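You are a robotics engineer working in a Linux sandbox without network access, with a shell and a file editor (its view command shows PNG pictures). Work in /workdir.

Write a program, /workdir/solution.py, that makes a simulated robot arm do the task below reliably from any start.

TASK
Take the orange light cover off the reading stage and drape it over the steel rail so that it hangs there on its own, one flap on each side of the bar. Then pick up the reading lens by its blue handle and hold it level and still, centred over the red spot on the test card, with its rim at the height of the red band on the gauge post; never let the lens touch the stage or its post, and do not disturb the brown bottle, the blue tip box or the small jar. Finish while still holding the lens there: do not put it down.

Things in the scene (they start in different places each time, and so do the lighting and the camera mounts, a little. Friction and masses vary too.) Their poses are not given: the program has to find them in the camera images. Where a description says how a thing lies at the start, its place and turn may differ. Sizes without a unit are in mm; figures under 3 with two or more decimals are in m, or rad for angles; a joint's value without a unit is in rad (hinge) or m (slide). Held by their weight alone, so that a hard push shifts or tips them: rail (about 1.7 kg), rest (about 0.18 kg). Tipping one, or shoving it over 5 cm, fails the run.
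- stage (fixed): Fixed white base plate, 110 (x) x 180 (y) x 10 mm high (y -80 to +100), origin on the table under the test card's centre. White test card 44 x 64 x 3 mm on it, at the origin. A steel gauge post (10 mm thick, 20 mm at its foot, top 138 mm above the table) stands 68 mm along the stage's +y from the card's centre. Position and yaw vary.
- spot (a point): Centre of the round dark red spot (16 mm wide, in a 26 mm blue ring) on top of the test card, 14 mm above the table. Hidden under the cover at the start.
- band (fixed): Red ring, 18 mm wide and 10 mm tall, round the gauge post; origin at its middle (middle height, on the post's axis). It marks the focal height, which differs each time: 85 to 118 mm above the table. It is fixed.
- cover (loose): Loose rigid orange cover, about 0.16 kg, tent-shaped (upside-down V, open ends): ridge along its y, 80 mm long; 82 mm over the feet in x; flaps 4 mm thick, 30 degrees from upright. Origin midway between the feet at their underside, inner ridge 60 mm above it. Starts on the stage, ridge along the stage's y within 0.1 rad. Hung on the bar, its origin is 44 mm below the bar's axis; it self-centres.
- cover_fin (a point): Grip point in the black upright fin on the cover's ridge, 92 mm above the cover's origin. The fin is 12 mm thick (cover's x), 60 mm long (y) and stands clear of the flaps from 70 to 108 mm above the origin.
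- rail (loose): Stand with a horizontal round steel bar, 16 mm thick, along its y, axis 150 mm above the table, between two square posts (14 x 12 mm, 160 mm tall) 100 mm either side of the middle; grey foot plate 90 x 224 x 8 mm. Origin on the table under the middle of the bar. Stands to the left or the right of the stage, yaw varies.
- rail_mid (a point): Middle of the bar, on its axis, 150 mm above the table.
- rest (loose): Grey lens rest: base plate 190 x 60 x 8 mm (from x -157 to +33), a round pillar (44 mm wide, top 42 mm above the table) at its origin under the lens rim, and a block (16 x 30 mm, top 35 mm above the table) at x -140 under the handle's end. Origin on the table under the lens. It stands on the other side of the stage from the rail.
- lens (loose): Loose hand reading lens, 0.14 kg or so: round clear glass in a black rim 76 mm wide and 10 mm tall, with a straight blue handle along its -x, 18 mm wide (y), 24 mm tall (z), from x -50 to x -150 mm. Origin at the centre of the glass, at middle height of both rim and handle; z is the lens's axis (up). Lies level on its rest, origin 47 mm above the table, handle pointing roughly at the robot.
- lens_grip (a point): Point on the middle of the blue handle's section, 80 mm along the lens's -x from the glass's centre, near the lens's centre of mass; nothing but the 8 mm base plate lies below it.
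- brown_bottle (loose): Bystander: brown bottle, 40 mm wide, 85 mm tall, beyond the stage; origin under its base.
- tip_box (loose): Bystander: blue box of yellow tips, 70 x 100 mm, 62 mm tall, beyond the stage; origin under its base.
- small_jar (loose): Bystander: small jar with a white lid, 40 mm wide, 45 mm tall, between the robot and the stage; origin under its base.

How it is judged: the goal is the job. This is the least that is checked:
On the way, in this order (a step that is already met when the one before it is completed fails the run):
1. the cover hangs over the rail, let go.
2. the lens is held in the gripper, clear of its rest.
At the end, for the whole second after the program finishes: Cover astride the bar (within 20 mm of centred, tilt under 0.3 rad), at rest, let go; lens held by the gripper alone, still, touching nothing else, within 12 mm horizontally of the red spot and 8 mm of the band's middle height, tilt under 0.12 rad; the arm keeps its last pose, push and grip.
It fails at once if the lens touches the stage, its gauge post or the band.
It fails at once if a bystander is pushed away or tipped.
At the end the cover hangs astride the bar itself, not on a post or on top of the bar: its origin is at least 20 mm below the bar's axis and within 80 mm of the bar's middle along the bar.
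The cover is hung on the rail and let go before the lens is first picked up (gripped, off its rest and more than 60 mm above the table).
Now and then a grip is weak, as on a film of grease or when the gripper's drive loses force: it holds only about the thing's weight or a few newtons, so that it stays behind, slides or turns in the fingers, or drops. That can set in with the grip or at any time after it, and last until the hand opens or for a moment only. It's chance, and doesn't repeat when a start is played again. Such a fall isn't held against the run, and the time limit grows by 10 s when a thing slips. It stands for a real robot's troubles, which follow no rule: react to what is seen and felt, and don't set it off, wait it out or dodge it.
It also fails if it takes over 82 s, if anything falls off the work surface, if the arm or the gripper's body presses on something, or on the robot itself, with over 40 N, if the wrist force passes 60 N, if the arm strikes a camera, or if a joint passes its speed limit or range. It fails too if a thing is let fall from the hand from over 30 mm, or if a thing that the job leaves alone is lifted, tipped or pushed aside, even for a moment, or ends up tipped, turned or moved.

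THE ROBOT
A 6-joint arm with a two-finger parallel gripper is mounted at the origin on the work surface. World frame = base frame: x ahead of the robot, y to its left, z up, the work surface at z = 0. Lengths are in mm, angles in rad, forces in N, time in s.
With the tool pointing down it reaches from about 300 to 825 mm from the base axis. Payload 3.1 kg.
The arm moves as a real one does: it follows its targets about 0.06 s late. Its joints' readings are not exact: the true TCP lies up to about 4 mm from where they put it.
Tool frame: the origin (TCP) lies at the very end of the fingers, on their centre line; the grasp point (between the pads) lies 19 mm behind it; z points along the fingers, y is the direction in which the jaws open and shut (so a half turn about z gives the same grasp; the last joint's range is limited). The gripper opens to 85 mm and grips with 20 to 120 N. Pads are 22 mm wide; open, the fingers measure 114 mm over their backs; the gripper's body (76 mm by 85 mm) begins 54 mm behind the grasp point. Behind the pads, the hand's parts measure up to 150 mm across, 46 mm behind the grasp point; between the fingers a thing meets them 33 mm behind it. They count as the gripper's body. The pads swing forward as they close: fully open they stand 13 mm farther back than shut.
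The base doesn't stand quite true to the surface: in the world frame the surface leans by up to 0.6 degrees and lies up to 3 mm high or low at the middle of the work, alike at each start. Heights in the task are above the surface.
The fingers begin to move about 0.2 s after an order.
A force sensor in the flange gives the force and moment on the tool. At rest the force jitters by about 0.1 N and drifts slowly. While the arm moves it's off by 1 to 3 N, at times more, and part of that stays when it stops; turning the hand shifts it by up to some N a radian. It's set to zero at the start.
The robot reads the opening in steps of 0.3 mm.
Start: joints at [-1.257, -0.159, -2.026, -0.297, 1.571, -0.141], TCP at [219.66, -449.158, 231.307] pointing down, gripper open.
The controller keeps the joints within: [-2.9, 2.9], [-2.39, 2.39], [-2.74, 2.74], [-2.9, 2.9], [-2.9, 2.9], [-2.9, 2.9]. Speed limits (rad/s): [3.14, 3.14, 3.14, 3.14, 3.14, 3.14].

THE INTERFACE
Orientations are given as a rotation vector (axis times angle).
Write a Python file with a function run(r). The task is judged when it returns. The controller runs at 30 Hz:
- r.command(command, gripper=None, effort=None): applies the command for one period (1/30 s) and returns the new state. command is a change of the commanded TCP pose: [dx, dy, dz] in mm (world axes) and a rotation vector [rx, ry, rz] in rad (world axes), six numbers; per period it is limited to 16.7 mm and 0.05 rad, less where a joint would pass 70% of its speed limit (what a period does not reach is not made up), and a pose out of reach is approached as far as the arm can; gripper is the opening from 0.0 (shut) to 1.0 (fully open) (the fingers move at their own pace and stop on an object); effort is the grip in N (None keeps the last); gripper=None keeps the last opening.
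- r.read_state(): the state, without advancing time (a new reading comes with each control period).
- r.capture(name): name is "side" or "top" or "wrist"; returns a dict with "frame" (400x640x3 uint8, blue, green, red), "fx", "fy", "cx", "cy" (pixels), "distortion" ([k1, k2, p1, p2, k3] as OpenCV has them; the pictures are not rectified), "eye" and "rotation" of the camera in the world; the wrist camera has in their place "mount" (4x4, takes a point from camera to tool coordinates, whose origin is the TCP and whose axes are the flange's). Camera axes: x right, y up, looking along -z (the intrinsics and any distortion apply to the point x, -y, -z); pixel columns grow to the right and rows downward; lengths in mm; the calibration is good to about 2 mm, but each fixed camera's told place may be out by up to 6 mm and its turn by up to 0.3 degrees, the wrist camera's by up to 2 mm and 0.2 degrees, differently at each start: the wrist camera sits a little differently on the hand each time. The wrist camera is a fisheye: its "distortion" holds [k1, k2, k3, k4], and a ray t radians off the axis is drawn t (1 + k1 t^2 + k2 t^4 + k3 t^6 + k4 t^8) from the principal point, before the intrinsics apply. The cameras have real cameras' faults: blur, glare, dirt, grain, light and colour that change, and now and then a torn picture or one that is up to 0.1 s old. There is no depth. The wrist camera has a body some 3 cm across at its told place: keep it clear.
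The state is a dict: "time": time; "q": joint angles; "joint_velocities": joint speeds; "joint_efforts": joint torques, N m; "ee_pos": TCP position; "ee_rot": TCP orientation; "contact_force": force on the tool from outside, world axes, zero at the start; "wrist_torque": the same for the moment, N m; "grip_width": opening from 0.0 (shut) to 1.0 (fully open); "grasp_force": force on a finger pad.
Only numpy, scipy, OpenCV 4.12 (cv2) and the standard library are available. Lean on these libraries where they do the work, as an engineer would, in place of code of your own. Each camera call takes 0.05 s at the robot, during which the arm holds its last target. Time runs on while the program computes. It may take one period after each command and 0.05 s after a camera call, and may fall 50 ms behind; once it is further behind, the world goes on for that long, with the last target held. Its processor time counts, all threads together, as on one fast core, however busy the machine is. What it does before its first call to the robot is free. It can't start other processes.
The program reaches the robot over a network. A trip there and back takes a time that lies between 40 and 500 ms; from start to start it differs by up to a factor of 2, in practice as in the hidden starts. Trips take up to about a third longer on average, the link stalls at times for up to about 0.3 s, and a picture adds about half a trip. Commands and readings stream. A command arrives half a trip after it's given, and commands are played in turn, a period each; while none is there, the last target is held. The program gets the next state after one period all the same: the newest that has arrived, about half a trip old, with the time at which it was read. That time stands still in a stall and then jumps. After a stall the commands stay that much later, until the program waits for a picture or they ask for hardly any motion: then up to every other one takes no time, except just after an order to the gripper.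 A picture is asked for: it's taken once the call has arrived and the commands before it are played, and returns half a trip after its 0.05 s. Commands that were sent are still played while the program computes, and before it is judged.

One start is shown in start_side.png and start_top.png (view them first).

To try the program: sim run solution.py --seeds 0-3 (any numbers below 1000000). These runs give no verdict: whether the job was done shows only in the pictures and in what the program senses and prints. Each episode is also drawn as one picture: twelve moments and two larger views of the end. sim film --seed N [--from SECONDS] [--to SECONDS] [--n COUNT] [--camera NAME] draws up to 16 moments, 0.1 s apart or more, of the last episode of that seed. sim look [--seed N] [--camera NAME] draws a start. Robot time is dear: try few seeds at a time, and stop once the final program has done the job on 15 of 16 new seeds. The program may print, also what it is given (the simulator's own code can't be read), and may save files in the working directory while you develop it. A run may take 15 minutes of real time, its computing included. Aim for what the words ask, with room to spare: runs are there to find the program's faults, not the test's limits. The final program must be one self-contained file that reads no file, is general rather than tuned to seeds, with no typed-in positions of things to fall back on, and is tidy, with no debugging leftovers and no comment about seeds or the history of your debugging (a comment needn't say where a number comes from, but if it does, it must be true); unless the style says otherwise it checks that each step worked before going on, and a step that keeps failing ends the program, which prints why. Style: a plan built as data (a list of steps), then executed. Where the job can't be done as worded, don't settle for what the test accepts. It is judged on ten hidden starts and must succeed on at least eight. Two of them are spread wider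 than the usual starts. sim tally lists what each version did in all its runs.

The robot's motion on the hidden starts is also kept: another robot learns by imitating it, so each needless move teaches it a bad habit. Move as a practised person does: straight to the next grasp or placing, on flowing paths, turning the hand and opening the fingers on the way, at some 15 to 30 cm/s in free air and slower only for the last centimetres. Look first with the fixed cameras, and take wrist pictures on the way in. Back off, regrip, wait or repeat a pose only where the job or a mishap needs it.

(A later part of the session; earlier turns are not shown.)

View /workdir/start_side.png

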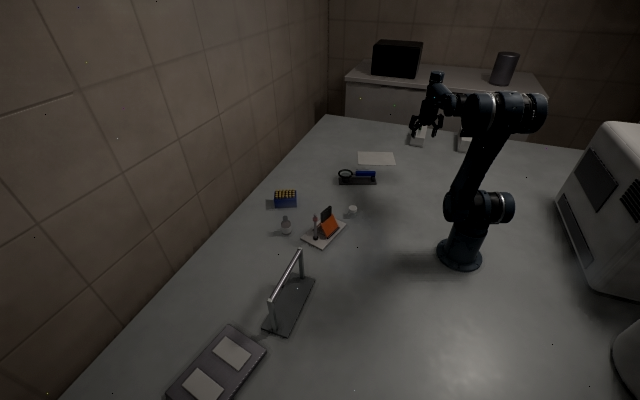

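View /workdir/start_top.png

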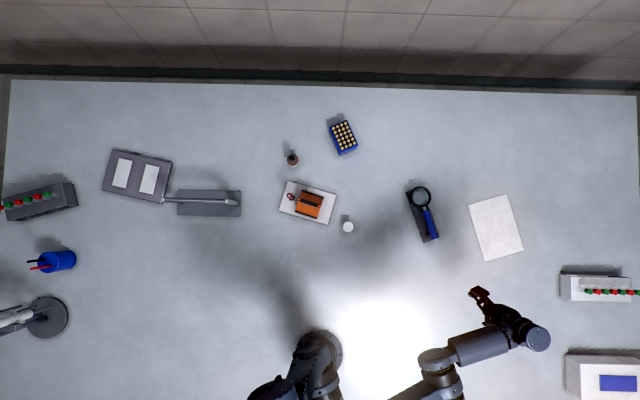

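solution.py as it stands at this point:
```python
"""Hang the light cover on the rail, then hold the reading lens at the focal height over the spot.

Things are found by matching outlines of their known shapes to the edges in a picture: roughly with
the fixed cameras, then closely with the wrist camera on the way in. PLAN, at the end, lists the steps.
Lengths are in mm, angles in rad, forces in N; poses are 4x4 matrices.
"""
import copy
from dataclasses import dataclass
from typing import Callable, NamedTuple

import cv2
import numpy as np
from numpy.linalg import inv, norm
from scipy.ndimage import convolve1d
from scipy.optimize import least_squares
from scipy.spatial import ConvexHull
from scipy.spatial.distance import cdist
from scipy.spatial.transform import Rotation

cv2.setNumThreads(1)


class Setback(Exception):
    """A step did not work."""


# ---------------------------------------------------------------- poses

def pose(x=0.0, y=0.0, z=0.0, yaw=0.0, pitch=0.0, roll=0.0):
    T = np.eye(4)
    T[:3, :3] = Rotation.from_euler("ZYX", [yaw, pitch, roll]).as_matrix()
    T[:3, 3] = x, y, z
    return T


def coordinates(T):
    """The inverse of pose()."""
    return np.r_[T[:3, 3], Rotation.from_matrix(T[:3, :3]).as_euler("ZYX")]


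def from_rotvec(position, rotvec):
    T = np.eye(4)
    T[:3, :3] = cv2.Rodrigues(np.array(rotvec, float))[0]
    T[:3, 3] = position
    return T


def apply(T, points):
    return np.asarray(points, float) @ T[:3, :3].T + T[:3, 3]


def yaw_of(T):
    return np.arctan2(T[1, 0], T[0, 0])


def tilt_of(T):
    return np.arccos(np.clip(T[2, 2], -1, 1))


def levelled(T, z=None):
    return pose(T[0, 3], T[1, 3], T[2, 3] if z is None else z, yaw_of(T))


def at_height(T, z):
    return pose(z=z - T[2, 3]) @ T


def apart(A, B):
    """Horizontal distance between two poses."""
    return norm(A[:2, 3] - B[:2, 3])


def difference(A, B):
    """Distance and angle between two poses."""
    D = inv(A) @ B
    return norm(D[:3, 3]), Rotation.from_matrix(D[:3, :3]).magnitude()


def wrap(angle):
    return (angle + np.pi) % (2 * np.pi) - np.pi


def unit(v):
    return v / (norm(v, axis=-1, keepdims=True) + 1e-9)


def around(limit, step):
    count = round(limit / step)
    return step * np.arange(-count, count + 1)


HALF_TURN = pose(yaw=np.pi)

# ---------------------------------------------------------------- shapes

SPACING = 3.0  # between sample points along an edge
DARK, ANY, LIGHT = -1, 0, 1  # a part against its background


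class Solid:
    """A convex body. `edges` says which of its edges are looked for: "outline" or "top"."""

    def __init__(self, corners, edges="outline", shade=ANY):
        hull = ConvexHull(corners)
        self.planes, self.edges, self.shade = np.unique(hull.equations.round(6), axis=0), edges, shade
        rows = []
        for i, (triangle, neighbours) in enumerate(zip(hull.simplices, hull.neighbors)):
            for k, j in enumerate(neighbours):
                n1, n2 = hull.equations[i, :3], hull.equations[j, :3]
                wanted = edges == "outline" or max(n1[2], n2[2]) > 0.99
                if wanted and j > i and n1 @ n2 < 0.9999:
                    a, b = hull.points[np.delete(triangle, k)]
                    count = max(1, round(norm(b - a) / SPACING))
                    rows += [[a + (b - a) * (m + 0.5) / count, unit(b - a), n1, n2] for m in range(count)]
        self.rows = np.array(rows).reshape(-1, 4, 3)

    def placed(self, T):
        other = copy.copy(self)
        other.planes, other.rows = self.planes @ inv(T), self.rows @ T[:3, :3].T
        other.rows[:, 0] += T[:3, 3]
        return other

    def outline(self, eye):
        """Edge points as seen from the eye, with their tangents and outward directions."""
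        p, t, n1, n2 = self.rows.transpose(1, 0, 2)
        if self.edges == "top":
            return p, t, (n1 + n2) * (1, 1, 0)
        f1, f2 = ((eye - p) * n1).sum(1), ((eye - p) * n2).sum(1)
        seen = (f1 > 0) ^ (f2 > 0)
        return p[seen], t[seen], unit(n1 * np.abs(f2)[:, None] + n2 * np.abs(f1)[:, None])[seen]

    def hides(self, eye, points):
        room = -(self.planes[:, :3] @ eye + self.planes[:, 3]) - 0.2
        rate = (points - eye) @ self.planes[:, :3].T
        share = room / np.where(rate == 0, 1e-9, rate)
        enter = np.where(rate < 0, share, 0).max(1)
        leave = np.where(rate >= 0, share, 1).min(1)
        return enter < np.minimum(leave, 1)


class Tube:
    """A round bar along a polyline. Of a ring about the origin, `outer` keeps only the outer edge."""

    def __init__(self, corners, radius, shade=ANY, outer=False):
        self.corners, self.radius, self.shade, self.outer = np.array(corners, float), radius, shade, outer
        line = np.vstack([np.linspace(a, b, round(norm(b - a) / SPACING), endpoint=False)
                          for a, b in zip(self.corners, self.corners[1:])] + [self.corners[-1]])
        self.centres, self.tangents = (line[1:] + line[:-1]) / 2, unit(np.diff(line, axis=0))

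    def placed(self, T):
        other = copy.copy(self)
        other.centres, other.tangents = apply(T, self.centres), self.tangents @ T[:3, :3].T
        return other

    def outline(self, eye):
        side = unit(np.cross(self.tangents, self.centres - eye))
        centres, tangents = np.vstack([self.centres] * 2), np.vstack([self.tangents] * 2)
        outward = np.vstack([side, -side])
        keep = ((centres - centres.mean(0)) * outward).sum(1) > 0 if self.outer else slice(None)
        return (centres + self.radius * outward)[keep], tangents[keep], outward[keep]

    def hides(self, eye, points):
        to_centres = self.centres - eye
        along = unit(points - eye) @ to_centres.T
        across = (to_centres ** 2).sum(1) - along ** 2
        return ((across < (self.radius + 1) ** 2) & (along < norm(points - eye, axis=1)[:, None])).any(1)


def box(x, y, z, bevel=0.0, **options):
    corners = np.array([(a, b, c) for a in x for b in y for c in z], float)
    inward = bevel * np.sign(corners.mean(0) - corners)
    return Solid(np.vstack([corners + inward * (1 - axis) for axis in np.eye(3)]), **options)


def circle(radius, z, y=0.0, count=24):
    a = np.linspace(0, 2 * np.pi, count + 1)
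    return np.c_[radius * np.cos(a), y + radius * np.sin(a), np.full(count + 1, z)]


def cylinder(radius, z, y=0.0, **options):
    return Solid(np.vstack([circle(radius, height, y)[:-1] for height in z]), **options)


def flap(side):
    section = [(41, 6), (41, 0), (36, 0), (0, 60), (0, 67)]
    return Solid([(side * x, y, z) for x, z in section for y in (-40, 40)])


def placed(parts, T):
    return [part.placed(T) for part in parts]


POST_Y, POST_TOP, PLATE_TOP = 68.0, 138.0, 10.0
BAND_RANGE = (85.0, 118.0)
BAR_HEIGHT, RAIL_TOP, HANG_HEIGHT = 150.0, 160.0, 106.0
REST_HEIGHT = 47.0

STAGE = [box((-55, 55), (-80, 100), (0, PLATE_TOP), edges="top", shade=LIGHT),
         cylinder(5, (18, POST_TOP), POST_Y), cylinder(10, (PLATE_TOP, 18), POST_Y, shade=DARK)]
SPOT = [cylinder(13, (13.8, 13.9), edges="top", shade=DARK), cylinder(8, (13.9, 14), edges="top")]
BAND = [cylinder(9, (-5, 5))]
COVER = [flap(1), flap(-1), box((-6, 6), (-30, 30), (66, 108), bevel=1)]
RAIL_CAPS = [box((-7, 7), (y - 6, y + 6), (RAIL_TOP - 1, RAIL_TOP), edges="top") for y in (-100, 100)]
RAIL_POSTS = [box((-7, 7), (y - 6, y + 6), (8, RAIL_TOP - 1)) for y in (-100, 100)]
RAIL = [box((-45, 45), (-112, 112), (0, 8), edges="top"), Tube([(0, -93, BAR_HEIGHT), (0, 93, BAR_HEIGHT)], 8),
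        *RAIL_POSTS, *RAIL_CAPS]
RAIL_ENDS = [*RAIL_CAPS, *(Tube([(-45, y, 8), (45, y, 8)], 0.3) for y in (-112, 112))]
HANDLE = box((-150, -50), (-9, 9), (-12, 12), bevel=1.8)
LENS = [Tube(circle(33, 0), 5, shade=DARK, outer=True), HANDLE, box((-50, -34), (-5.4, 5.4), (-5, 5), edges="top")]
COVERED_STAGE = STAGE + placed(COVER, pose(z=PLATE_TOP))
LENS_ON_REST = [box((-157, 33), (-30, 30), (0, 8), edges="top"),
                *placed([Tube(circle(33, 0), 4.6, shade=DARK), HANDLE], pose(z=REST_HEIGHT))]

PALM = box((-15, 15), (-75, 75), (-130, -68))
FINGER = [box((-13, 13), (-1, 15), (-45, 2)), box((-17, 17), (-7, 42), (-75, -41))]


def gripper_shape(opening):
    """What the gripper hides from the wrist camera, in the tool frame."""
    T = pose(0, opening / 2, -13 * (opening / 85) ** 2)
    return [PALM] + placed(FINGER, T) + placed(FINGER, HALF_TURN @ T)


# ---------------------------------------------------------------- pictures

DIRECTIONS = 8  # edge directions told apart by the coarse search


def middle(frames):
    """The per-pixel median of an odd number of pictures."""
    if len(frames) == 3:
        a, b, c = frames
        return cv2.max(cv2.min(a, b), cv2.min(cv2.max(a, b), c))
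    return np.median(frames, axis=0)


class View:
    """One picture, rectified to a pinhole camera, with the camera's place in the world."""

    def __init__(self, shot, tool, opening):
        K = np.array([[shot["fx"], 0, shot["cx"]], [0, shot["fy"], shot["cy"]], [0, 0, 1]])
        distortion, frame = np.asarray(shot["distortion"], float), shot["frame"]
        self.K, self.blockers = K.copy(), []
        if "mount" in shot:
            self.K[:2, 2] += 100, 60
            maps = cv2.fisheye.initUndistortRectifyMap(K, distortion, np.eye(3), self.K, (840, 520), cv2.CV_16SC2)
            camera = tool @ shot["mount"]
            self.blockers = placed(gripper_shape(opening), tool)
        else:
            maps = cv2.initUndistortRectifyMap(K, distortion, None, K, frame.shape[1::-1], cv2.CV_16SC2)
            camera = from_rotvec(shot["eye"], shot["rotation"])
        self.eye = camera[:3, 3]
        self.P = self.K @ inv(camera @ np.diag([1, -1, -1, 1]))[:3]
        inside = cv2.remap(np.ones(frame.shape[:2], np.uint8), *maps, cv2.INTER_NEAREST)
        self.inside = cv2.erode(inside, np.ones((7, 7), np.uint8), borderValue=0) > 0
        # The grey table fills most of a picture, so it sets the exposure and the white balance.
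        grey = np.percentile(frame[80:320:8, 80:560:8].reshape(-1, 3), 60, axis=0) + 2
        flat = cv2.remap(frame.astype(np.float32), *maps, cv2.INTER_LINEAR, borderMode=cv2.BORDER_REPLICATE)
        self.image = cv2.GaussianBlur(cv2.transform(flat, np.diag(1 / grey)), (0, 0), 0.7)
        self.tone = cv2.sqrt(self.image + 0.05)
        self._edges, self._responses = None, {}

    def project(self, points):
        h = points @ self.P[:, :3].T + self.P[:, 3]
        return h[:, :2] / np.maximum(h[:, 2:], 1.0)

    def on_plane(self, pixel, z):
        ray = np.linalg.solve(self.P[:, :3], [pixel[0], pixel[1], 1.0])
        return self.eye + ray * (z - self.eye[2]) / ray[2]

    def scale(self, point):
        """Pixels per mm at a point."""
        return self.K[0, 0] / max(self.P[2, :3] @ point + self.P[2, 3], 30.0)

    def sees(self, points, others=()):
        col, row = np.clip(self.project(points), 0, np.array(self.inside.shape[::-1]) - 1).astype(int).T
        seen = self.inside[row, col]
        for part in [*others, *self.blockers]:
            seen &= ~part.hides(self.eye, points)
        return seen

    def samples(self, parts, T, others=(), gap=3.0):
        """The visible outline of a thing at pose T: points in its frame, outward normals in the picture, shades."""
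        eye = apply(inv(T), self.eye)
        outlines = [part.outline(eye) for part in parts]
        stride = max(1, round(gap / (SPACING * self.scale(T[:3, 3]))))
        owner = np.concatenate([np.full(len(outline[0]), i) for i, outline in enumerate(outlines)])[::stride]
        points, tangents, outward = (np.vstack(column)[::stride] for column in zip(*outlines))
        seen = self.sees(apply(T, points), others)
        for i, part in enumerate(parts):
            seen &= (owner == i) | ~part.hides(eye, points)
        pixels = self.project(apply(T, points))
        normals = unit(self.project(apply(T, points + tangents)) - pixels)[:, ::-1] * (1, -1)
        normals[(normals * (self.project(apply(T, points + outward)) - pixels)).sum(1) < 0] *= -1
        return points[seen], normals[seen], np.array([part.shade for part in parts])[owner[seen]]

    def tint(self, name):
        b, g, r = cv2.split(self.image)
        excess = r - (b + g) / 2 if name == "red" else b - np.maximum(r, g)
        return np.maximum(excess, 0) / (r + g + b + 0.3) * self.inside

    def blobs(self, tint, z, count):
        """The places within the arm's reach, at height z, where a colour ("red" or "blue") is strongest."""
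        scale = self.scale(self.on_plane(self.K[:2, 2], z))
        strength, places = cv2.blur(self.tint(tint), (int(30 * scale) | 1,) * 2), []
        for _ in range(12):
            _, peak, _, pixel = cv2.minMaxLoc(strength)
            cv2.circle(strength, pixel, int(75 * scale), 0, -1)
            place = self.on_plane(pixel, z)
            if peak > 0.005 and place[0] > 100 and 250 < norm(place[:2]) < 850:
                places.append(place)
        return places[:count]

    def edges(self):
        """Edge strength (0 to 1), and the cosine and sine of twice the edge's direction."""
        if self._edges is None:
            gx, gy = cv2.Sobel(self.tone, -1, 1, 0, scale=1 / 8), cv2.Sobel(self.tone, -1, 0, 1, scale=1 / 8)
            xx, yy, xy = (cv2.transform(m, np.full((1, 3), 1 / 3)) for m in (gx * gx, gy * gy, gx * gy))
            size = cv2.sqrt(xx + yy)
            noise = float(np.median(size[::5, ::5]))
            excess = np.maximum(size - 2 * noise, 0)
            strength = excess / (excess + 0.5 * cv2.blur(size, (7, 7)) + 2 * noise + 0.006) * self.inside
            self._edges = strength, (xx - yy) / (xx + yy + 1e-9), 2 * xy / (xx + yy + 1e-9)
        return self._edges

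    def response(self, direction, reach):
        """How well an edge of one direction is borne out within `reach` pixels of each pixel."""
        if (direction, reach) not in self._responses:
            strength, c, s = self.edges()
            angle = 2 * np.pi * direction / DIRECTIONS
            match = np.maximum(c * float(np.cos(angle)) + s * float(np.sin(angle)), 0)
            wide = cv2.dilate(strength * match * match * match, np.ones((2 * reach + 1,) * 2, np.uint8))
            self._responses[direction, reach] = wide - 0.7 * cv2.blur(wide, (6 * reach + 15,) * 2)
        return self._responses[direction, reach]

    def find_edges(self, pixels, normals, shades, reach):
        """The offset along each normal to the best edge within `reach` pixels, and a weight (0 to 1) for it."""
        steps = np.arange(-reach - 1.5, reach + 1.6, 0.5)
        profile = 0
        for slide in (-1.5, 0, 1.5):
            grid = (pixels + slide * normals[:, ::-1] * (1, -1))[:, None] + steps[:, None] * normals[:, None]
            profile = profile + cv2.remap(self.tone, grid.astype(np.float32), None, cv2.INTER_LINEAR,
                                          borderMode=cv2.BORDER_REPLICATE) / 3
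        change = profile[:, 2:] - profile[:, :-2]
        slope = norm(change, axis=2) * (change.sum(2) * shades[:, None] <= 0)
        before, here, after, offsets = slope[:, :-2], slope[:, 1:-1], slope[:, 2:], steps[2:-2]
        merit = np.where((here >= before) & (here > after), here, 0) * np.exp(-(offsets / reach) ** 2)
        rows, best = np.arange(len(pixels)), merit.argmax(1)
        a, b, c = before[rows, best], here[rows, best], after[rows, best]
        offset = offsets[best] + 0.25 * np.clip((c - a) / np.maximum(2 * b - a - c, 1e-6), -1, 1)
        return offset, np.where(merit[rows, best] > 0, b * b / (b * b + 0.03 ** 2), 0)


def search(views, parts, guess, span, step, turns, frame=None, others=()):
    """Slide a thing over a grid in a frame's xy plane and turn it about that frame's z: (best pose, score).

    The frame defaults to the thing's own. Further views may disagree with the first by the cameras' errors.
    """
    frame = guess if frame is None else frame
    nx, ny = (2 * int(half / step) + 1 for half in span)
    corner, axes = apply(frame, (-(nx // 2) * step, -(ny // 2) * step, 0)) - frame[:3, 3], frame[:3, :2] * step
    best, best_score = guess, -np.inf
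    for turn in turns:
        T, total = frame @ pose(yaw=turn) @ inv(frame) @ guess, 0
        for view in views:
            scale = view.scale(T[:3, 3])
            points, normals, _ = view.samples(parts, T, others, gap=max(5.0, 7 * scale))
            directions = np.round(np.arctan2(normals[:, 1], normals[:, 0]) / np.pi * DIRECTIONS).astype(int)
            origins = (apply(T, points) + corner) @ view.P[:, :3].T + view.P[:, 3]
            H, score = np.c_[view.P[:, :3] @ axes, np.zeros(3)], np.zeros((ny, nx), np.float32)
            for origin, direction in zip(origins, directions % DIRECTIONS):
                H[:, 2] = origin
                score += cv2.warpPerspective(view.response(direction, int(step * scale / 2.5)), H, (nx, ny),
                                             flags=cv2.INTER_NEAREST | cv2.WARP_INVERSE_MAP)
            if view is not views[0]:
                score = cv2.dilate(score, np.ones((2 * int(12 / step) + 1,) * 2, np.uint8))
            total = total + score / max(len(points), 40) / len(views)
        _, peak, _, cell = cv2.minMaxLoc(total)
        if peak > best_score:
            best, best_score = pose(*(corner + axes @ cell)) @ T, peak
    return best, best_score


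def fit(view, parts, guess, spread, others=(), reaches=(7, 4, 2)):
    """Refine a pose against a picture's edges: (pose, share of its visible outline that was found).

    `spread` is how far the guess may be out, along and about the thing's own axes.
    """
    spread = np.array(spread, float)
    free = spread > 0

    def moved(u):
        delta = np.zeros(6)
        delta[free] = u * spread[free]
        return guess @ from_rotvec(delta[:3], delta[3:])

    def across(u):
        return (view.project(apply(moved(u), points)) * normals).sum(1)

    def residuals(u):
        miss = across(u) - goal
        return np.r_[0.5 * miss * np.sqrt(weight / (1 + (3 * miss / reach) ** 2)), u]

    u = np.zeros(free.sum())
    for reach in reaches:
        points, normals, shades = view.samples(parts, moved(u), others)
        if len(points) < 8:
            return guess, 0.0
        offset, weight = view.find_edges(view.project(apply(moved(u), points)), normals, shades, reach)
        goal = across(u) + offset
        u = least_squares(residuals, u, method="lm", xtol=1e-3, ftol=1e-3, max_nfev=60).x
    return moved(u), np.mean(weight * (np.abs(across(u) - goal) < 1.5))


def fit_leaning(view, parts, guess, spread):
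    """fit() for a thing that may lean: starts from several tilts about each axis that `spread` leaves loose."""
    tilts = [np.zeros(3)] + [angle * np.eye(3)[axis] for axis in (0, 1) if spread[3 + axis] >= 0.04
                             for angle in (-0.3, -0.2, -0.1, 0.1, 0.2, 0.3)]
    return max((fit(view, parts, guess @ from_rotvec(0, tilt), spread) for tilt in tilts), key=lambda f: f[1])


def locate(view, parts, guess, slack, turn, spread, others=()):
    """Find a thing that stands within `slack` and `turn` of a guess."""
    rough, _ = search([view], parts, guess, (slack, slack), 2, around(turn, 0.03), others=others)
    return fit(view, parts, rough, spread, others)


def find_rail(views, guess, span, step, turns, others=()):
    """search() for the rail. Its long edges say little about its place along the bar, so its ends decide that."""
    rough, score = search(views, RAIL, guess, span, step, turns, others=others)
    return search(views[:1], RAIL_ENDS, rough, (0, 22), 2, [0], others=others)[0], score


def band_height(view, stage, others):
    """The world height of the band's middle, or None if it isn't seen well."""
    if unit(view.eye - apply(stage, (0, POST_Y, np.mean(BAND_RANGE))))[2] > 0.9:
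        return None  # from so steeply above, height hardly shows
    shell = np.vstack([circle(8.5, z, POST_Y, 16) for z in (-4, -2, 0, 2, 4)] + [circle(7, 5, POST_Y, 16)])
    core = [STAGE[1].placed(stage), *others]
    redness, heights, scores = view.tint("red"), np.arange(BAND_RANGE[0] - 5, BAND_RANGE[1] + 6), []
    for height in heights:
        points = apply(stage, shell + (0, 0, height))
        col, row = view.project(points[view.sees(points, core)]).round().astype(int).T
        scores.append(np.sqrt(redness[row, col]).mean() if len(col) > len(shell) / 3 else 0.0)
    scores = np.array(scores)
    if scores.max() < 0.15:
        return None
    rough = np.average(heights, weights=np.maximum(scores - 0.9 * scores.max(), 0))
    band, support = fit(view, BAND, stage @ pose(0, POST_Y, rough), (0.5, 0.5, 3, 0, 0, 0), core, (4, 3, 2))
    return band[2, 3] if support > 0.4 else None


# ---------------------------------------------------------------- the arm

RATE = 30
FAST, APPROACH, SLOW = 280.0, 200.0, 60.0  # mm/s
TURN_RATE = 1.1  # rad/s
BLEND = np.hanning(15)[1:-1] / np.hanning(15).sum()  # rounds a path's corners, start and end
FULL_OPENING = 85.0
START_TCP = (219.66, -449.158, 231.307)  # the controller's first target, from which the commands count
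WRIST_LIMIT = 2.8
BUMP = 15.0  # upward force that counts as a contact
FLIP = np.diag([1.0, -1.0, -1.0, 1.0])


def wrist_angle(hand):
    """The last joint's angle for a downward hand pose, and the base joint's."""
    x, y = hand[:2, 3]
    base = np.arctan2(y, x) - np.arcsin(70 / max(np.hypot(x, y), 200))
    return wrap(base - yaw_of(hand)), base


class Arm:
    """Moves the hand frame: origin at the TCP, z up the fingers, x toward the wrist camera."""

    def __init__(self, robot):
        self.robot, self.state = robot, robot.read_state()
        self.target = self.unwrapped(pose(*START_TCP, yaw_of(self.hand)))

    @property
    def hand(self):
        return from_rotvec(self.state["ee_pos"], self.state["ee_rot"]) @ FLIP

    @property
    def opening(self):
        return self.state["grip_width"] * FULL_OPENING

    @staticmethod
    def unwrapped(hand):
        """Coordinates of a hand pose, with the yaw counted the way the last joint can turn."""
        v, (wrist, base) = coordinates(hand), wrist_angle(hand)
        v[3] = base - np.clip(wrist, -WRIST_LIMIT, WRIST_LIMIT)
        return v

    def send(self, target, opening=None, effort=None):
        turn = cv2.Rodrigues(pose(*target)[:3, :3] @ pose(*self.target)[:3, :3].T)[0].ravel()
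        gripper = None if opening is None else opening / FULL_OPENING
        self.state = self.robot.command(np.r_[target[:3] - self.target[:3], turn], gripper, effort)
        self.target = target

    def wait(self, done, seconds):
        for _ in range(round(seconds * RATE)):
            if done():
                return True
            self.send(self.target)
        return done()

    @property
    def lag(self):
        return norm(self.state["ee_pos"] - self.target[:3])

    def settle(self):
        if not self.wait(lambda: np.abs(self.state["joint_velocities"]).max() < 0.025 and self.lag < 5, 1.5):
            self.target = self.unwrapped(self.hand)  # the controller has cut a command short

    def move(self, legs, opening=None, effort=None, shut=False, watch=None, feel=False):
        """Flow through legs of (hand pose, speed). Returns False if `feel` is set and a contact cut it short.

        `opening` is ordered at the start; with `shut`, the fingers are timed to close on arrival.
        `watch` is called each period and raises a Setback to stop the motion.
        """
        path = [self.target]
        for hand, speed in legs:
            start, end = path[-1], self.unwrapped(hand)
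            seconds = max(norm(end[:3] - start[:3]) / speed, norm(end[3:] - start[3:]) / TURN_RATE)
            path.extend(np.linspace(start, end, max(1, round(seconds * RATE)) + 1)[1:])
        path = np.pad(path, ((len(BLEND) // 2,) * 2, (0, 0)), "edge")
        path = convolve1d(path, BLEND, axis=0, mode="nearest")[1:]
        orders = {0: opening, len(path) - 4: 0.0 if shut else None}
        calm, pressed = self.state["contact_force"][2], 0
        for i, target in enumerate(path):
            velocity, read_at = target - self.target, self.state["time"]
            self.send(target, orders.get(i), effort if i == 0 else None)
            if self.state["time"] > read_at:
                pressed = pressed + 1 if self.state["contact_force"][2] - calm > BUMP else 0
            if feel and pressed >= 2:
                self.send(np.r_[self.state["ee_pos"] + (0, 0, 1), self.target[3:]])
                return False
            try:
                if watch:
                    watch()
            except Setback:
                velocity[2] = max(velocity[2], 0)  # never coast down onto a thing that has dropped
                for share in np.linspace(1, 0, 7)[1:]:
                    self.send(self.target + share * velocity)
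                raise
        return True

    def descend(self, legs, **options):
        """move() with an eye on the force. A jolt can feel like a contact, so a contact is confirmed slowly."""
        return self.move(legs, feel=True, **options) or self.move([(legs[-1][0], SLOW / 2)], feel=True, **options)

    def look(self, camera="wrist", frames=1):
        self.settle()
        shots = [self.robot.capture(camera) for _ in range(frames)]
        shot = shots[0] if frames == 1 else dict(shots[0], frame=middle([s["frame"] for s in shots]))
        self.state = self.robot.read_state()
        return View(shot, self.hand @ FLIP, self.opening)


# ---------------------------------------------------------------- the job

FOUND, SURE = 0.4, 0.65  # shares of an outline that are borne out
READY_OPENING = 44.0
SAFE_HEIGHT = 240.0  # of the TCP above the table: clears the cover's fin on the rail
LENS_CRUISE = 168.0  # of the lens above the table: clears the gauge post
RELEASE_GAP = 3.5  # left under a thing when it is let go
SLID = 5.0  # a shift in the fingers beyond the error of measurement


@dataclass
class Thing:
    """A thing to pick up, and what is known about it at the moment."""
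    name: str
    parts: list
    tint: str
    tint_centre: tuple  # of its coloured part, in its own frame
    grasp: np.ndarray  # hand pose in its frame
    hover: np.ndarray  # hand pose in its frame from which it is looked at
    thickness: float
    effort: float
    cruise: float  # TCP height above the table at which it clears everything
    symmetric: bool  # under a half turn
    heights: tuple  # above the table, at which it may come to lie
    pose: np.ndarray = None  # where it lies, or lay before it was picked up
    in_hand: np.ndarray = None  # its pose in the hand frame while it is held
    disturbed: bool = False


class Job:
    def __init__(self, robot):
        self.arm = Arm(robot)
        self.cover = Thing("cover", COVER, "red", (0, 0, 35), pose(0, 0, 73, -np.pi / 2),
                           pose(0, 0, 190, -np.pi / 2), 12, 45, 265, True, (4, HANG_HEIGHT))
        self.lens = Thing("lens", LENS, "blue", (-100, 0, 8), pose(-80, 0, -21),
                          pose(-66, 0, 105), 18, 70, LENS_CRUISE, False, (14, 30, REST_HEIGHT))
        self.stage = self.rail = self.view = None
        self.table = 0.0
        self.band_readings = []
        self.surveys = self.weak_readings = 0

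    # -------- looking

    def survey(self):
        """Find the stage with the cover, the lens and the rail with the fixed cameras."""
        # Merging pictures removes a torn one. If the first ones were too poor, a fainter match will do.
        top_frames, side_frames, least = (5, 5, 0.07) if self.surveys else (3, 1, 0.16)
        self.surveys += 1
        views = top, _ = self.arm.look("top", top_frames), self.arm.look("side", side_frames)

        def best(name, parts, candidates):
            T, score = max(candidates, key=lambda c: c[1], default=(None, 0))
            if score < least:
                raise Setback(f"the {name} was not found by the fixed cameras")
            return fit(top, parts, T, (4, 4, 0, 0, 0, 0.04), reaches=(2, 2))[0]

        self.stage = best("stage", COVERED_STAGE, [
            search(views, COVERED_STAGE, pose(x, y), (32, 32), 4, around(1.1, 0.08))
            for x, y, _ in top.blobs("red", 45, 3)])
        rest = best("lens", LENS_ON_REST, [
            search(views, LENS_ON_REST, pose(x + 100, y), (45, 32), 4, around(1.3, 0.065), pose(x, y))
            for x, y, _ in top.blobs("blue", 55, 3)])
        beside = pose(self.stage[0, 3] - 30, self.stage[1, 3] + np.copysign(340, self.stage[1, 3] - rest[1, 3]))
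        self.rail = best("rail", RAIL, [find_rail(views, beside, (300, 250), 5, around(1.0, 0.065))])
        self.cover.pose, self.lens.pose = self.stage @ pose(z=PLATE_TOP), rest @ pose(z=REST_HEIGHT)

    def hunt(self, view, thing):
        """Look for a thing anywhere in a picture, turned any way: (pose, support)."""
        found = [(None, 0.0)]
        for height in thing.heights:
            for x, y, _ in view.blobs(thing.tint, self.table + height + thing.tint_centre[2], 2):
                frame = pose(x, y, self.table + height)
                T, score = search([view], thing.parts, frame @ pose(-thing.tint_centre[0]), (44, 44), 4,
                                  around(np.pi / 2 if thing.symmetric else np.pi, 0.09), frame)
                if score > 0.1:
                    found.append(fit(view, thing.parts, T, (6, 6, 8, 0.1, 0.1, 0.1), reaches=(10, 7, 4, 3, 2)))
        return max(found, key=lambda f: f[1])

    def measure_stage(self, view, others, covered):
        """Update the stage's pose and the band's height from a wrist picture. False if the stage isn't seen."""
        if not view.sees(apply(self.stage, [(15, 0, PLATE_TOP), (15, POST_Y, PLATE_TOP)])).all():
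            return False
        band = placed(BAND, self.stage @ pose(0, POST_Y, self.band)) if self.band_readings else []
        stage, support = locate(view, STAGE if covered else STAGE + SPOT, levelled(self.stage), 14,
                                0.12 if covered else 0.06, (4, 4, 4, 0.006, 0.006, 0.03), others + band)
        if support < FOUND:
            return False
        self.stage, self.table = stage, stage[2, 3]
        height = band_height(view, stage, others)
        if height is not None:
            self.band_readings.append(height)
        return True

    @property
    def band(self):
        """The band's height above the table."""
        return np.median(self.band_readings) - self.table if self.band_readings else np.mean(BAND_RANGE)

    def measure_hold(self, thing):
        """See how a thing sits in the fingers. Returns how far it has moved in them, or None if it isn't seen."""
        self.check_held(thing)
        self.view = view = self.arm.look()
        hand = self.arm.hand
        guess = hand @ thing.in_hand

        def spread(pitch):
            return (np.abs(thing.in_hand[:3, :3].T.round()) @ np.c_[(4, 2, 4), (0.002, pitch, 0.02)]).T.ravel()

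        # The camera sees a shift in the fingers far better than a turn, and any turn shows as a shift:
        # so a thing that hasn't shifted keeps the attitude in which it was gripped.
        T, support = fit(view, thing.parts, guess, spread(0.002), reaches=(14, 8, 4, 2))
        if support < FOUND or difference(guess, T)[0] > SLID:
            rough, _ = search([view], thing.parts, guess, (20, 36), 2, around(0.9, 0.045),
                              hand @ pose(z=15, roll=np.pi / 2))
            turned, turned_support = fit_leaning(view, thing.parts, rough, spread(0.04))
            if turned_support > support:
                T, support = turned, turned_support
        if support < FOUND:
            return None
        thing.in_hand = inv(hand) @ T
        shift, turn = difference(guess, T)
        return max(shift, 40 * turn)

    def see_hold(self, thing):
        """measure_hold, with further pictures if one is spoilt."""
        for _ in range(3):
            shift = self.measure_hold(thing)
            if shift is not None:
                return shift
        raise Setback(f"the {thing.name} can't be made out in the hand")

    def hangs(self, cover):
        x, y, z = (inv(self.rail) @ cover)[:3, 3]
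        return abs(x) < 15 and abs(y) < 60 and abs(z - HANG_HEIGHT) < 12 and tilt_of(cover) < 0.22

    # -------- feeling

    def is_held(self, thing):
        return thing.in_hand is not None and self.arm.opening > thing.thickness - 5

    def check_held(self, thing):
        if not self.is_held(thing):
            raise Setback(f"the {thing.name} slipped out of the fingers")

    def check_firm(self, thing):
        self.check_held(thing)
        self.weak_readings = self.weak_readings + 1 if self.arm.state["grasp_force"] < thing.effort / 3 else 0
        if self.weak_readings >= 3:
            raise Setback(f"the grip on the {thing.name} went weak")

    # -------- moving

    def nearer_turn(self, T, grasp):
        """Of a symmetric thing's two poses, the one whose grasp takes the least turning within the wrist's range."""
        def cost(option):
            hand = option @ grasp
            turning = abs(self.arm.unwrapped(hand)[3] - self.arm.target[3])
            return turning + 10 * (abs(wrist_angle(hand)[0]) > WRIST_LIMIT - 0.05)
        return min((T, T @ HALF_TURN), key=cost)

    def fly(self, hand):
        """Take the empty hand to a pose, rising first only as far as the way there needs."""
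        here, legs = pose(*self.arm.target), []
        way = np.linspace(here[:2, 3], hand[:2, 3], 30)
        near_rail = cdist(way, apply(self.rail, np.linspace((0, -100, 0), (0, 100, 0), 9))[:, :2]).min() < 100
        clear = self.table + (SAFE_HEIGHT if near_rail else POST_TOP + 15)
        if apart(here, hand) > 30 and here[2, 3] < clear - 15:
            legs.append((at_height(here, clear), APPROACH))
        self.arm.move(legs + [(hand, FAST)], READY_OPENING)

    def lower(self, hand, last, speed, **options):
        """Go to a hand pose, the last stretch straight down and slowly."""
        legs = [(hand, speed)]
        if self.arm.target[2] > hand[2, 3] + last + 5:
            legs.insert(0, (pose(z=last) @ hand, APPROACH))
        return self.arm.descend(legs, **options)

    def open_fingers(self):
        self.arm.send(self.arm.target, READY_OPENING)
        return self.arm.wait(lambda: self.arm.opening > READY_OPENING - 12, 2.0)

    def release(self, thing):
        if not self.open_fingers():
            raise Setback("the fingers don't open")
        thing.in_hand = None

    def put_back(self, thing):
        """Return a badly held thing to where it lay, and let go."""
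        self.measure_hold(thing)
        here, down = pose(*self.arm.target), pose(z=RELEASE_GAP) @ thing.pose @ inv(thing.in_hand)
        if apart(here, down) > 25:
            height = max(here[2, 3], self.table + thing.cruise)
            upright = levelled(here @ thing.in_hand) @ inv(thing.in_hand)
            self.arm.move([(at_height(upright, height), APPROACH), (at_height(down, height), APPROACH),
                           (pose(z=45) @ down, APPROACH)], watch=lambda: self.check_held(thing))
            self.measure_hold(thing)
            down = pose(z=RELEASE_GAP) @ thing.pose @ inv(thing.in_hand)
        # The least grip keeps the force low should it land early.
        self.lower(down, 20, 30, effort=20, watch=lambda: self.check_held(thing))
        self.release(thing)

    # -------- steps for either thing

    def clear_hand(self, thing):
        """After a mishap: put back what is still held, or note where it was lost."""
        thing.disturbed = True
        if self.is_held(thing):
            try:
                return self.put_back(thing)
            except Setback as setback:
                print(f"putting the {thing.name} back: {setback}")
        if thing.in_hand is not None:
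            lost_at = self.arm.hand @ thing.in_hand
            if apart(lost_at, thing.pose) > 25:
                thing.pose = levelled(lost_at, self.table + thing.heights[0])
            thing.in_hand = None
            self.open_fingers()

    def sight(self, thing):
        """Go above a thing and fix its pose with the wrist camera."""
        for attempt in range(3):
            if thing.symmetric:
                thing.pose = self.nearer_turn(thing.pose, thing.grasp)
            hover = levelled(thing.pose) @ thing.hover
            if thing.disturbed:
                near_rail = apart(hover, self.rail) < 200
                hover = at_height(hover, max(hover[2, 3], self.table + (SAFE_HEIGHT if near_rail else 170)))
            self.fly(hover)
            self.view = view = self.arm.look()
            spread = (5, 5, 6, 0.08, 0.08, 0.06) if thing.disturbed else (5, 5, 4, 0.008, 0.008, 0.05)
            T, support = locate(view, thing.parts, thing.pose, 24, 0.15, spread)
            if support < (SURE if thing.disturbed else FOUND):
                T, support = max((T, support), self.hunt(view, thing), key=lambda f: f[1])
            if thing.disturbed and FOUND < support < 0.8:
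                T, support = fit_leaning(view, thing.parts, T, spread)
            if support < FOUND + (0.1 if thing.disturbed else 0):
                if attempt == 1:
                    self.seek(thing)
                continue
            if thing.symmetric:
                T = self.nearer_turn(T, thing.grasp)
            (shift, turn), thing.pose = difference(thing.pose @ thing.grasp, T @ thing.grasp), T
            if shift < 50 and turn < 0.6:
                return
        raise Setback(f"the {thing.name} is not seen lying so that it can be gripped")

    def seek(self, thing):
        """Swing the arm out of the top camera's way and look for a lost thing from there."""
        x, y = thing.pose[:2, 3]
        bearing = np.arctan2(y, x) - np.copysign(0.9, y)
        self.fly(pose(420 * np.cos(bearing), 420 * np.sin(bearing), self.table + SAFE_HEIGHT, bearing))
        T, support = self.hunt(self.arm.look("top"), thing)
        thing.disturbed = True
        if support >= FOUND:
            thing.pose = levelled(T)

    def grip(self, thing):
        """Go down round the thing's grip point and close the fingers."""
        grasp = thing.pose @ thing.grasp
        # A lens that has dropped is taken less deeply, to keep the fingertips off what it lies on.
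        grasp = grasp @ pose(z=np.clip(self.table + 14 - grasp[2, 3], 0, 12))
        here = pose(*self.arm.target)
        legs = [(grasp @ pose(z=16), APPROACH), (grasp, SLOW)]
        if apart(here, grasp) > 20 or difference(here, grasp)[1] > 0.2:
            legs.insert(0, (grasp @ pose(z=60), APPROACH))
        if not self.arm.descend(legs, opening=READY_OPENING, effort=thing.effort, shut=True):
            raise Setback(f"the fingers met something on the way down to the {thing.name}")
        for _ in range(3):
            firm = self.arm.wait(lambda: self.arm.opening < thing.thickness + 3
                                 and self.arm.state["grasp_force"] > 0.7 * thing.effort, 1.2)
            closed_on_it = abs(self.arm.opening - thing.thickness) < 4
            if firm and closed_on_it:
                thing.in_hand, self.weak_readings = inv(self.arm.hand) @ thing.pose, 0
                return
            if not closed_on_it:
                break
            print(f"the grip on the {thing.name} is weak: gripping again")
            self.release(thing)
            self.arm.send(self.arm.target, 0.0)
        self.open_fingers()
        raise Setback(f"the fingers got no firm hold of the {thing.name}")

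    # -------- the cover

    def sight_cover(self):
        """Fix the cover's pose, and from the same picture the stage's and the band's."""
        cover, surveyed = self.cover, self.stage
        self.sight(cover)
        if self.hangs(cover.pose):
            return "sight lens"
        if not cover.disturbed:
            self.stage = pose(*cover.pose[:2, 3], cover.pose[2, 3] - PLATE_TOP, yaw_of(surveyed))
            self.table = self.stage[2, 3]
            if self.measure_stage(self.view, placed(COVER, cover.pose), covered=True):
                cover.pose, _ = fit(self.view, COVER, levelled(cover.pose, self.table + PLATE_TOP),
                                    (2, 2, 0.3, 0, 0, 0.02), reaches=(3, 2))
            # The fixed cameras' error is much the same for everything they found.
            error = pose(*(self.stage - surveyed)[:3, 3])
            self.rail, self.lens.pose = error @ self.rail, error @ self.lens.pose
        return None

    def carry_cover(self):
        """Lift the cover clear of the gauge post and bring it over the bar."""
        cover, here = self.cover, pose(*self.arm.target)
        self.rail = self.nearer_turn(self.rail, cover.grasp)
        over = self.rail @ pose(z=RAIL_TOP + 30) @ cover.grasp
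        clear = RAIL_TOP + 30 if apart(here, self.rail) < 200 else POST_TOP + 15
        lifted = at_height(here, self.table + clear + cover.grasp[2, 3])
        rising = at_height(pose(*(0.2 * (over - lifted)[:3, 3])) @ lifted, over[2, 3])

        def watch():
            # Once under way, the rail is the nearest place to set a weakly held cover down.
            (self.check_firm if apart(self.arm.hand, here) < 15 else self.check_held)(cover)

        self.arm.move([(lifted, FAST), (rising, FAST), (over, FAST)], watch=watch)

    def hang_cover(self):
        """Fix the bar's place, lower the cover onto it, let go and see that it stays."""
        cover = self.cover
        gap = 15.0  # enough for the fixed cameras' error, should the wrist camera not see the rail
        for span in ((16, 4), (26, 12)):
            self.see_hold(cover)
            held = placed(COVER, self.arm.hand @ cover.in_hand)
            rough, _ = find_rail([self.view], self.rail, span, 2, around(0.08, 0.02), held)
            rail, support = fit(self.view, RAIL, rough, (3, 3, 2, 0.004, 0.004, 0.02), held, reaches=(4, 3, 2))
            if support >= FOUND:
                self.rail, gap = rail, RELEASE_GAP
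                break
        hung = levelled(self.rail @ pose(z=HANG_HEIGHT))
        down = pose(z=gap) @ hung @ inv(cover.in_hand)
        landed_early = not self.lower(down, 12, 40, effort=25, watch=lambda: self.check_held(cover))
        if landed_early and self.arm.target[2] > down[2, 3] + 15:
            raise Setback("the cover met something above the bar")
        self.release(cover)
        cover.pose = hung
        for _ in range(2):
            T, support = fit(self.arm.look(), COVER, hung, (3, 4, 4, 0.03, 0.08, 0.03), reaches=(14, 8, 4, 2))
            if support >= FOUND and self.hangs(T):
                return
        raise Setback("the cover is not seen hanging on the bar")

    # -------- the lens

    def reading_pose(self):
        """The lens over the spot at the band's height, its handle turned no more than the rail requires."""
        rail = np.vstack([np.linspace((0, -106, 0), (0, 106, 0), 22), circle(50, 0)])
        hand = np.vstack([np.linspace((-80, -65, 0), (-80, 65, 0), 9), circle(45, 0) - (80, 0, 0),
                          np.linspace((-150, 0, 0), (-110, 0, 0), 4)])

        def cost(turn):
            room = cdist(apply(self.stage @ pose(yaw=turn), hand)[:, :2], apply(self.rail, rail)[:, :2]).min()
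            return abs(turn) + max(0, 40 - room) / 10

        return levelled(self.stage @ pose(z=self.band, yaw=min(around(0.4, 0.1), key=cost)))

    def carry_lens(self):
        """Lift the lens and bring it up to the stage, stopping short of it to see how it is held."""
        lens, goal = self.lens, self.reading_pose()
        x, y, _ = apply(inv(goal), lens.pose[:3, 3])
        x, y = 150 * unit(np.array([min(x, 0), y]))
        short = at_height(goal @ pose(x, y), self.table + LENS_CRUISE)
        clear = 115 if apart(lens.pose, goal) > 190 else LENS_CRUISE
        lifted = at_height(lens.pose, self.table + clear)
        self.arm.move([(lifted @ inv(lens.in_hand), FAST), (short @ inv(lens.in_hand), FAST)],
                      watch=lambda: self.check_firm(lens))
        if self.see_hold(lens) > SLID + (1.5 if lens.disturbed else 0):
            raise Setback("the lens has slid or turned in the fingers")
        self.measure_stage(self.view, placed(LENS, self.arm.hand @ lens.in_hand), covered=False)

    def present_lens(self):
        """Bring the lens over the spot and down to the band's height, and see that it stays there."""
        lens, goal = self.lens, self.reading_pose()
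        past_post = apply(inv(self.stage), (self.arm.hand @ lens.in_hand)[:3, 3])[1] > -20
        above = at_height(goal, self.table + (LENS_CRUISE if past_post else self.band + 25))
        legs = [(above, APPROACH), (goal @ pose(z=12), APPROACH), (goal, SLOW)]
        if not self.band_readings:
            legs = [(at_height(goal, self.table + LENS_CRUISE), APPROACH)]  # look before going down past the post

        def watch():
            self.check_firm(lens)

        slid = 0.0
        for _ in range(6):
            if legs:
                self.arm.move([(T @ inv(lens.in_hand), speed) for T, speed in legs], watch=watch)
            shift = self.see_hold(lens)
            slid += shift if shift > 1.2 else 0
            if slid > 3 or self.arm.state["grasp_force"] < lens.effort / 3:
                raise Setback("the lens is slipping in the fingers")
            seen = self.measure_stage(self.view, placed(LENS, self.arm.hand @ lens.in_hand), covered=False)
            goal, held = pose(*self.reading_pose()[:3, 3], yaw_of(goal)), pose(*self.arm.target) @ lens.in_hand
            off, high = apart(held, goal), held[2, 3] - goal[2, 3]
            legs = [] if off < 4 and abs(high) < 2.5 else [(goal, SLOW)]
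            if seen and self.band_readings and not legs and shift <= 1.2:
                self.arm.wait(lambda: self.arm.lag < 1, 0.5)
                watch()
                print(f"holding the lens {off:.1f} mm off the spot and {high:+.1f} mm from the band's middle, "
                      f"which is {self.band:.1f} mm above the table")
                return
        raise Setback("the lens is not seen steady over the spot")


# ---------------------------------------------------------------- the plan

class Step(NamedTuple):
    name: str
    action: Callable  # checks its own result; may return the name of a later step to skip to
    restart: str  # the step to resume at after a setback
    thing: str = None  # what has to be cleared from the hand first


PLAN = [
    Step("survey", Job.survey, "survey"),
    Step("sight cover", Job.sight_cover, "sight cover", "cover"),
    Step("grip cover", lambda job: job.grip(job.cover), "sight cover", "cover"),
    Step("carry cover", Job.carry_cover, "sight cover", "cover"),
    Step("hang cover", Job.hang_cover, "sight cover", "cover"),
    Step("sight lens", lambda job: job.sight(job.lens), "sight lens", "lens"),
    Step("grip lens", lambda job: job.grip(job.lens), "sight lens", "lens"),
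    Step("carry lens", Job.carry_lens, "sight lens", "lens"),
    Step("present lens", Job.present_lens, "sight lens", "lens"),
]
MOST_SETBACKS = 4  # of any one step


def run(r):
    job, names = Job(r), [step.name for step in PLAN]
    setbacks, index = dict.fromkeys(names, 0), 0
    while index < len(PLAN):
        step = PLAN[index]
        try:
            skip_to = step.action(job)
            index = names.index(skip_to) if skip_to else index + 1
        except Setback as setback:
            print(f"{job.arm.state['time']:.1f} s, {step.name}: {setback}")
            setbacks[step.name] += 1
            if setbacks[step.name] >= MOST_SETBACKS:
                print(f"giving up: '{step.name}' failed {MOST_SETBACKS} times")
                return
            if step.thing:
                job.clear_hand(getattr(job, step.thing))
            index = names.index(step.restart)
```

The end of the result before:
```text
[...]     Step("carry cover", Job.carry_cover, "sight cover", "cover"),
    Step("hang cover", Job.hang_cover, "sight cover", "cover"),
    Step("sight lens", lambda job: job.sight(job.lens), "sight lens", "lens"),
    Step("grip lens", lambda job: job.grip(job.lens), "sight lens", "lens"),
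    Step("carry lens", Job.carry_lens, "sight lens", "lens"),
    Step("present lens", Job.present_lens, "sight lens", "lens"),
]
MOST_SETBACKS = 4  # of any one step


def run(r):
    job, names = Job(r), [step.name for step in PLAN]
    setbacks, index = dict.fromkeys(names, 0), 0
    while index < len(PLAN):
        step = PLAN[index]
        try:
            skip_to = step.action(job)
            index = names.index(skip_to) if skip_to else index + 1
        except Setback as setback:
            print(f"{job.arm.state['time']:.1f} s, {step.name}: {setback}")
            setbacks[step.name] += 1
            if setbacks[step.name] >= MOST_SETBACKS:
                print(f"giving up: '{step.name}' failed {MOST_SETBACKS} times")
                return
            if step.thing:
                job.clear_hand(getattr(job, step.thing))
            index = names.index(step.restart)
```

```bash
cd /workdir; python3 - <<'E'
import pickle,glob,numpy as np
print(sorted(round(min(l[3]['grasp_force']/(45 if 'cover' in l[0] else 70) for l in pickle.load(open(f,'rb'))['log'] if l[0] in('carry cover','carry lens','present lens')),2) for f in glob.glob('data/r_*')))
s=open('solution.py').read()
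def rep(a,b):
    global s
    assert s.count(a)>=1,a
    s=s.replace(a,b)
def between(a,b,new):
    global s
    i=s.index(a); j=s.index(b,i); s=s[:i]+new+s[j:]
rep("SLID = 5.0","FIRM = 0.75  # share of the ordered grip force below which a grip is weak\nSLID = 5.0")
rep('''    def check_held(self, thing):''','''    def is_firm(self, thing):
        return self.arm.state["grasp_force"] > FIRM * thing.effort

    def check_held(self, thing):''')
rep('''self.weak_readings + 1 if self.arm.state["grasp_force"] < thing.effort / 3 else 0''','''0 if self.is_firm(thing) else self.weak_readings + 1''')
rep('''thing.thickness + 3
                                 and self.arm.state["grasp_force"] > 0.7 * thing.effort, 1.2)''','''thing.thickness + 3 and self.is_firm(thing), 1.2)''')
rep('''self.arm.state["grasp_force"] < lens.effort / 3:''','''not self.is_firm(lens):''')
rep("[(15, 0, PLATE_TOP), (15, POST_Y, PLATE_TOP)]","[(15, 0, PLATE_TOP), (0, POST_Y, PLATE_TOP)]")
rep('''        raise Setback("the lens is not seen steady over the spot")
''','''        print("stopping with the lens held where the spot was last seen: the pictures keep failing to confirm it")
''')
between('        self.cover = Thing("cover"',"        self.stage = self.rail",'''        self.cover = Thing("cover", COVER, tint="red", tint_centre=(0, 0, 35),
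                           grasp=pose(z=73, yaw=-np.pi / 2), hover=pose(z=190, yaw=-np.pi / 2),
                           thickness=12, effort=45, cruise=265, symmetric=True, heights=(4, HANG_HEIGHT))
        self.lens = Thing("lens", LENS, tint="blue", tint_centre=(-100, 0, 8),
                          grasp=pose(-80, 0, -21), hover=pose(-66, 0, 105),
                          thickness=18, effort=70, cruise=LENS_CRUISE, symmetric=False, heights=(14, 30, REST_HEIGHT))
''')
rep("np.arcsin(70 / max","np.arcsin(WRIST_OFFSET / max")
rep("WRIST_LIMIT = 2.8\n","WRIST_LIMIT = 2.8  # of the last joint, a little inside its range\nWRIST_OFFSET = 70.0  # of the hand from the plane of the arm\n")
rep('''    disturbed: bool = False
''','''    disturbed: bool = False  # after a mishap it may lie anywhere, and lean
''')
rep('''class Job:
    def''','''class Job:
    """What is known of the scene, and the steps that PLAN refers to."""

    def''')
rep("                return self.put_back(thing)\n","                self.put_back(thing)\n")
open('solution.py','w').write(s)
E
awk 'length>120' solution.py; sim run solution.py --seeds 2000-2007
```

```text
[0.0, 0.0, 0.0, 0.0, 0.0, 0.0, 0.0, 0.0, 0.0, 0.32, 0.98, 0.98, 0.99, 0.99, 0.99, 0.99, 0.99, 0.99, 0.99, 0.99, 0.99, 1.0]
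seed 2000: ran (31.38 s, 1.47 s of it while the program computed)
  peaks (forces smoothed over 0.04 s; joint_speed as a share of its limit): {'wrist_N': 4.28, 'joint_speed': 0.36}
  printed:
    16.1 s, carry lens: the grip on the lens went weak
    21.8 s, carry lens: the grip on the lens went weak
    putting the lens back: the lens slipped out of the fingers
    holding the lens 2.3 mm off the spot and +0.2 mm from the band's middle, which is 99.8 mm above the table
seed 2001: ran (20.3 s, 1.24 s of it while the program computed)
  peaks (forces smoothed over 0.04 s; joint_speed as a share of its limit): {'wrist_N': 6.53, 'joint_speed': 0.4}
  printed:
    holding the lens 1.7 mm off the spot and +0.3 mm from the band's middle, which is 95.4 mm above the table
seed 2002: ran (20.14 s, 1.04 s of it while the program computed)
  peaks (forces smoothed over 0.04 s; joint_speed as a share of its limit): {'wrist_N': 4.67, 'joint_speed': 0.37}
  printed:
    holding the lens 2.7 mm off the spot and +0.2 mm from the band's middle, which is 91.1 mm above the table
seed 2003: ran (19.48 s, 1.16 s of it while the program computed)
  peaks (forces smoothed over 0.04 s; joint_speed as a share of its limit): {'wrist_N': 5.18, 'joint_speed': 0.4}
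  printed:
    holding the lens 1.5 mm off the spot and +0.2 mm from the band's middle, which is 100.2 mm above the table
seed 2004: ran (19.23 s, 1.24 s of it while the program computed)
  peaks (forces smoothed over 0.04 s; joint_speed as a share of its limit): {'wrist_N': 9.17, 'joint_speed': 0.3}
  printed:
    holding the lens 1.4 mm off the spot and +0.2 mm from the band's middle, which is 114.6 mm above the table
seed 2005: ran (20.16 s, 1.21 s of it while the program computed)
  peaks (forces smoothed over 0.04 s; joint_speed as a share of its limit): {'wrist_N': 4.35, 'joint_speed': 0.39}
  printed:
    holding the lens 2.1 mm off the spot and +0.7 mm from the band's middle, which is 110.0 mm above the table
seed 2006: ran (20.53 s, 1.18 s of it while the program computed)
  peaks (forces smoothed over 0.04 s; joint_speed as a share of its limit): {'wrist_N': 7.23, 'joint_speed': 0.33}
  printed:
    holding the lens 2.0 mm off the spot and +0.2 mm from the band's middle, which is 87.4 mm above the table
seed 2007: ran (19.22 s, 1.3 s of it while the program computed)
  peaks (forces smoothed over 0.04 s; joint_speed as a share of its limit): {'wrist_N': 6.18, 'joint_speed': 0.42}
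  printed:
    holding the lens 2.3 mm off the spot and +0.5 mm from the band's middle, which is 97.0 mm above the table
seed 2000 drawn, picture: /workdir/pics/film_52_2000.png
seed 2001 drawn, picture: /workdir/pics/film_52_2001.png
seed 2002 drawn, picture: /workdir/pics/film_52_2002.png
seed 2003 drawn, picture: /workdir/pics/film_52_2003.png
seed 2004 drawn, picture: /workdir/pics/film_52_2004.png
seed 2005 drawn, picture: /workdir/pics/film_52_2005.png
seed 2006 drawn, picture: /workdir/pics/film_52_2006.png
seed 2007 drawn, picture: /workdir/pics/film_52_2007.png
8 run
```

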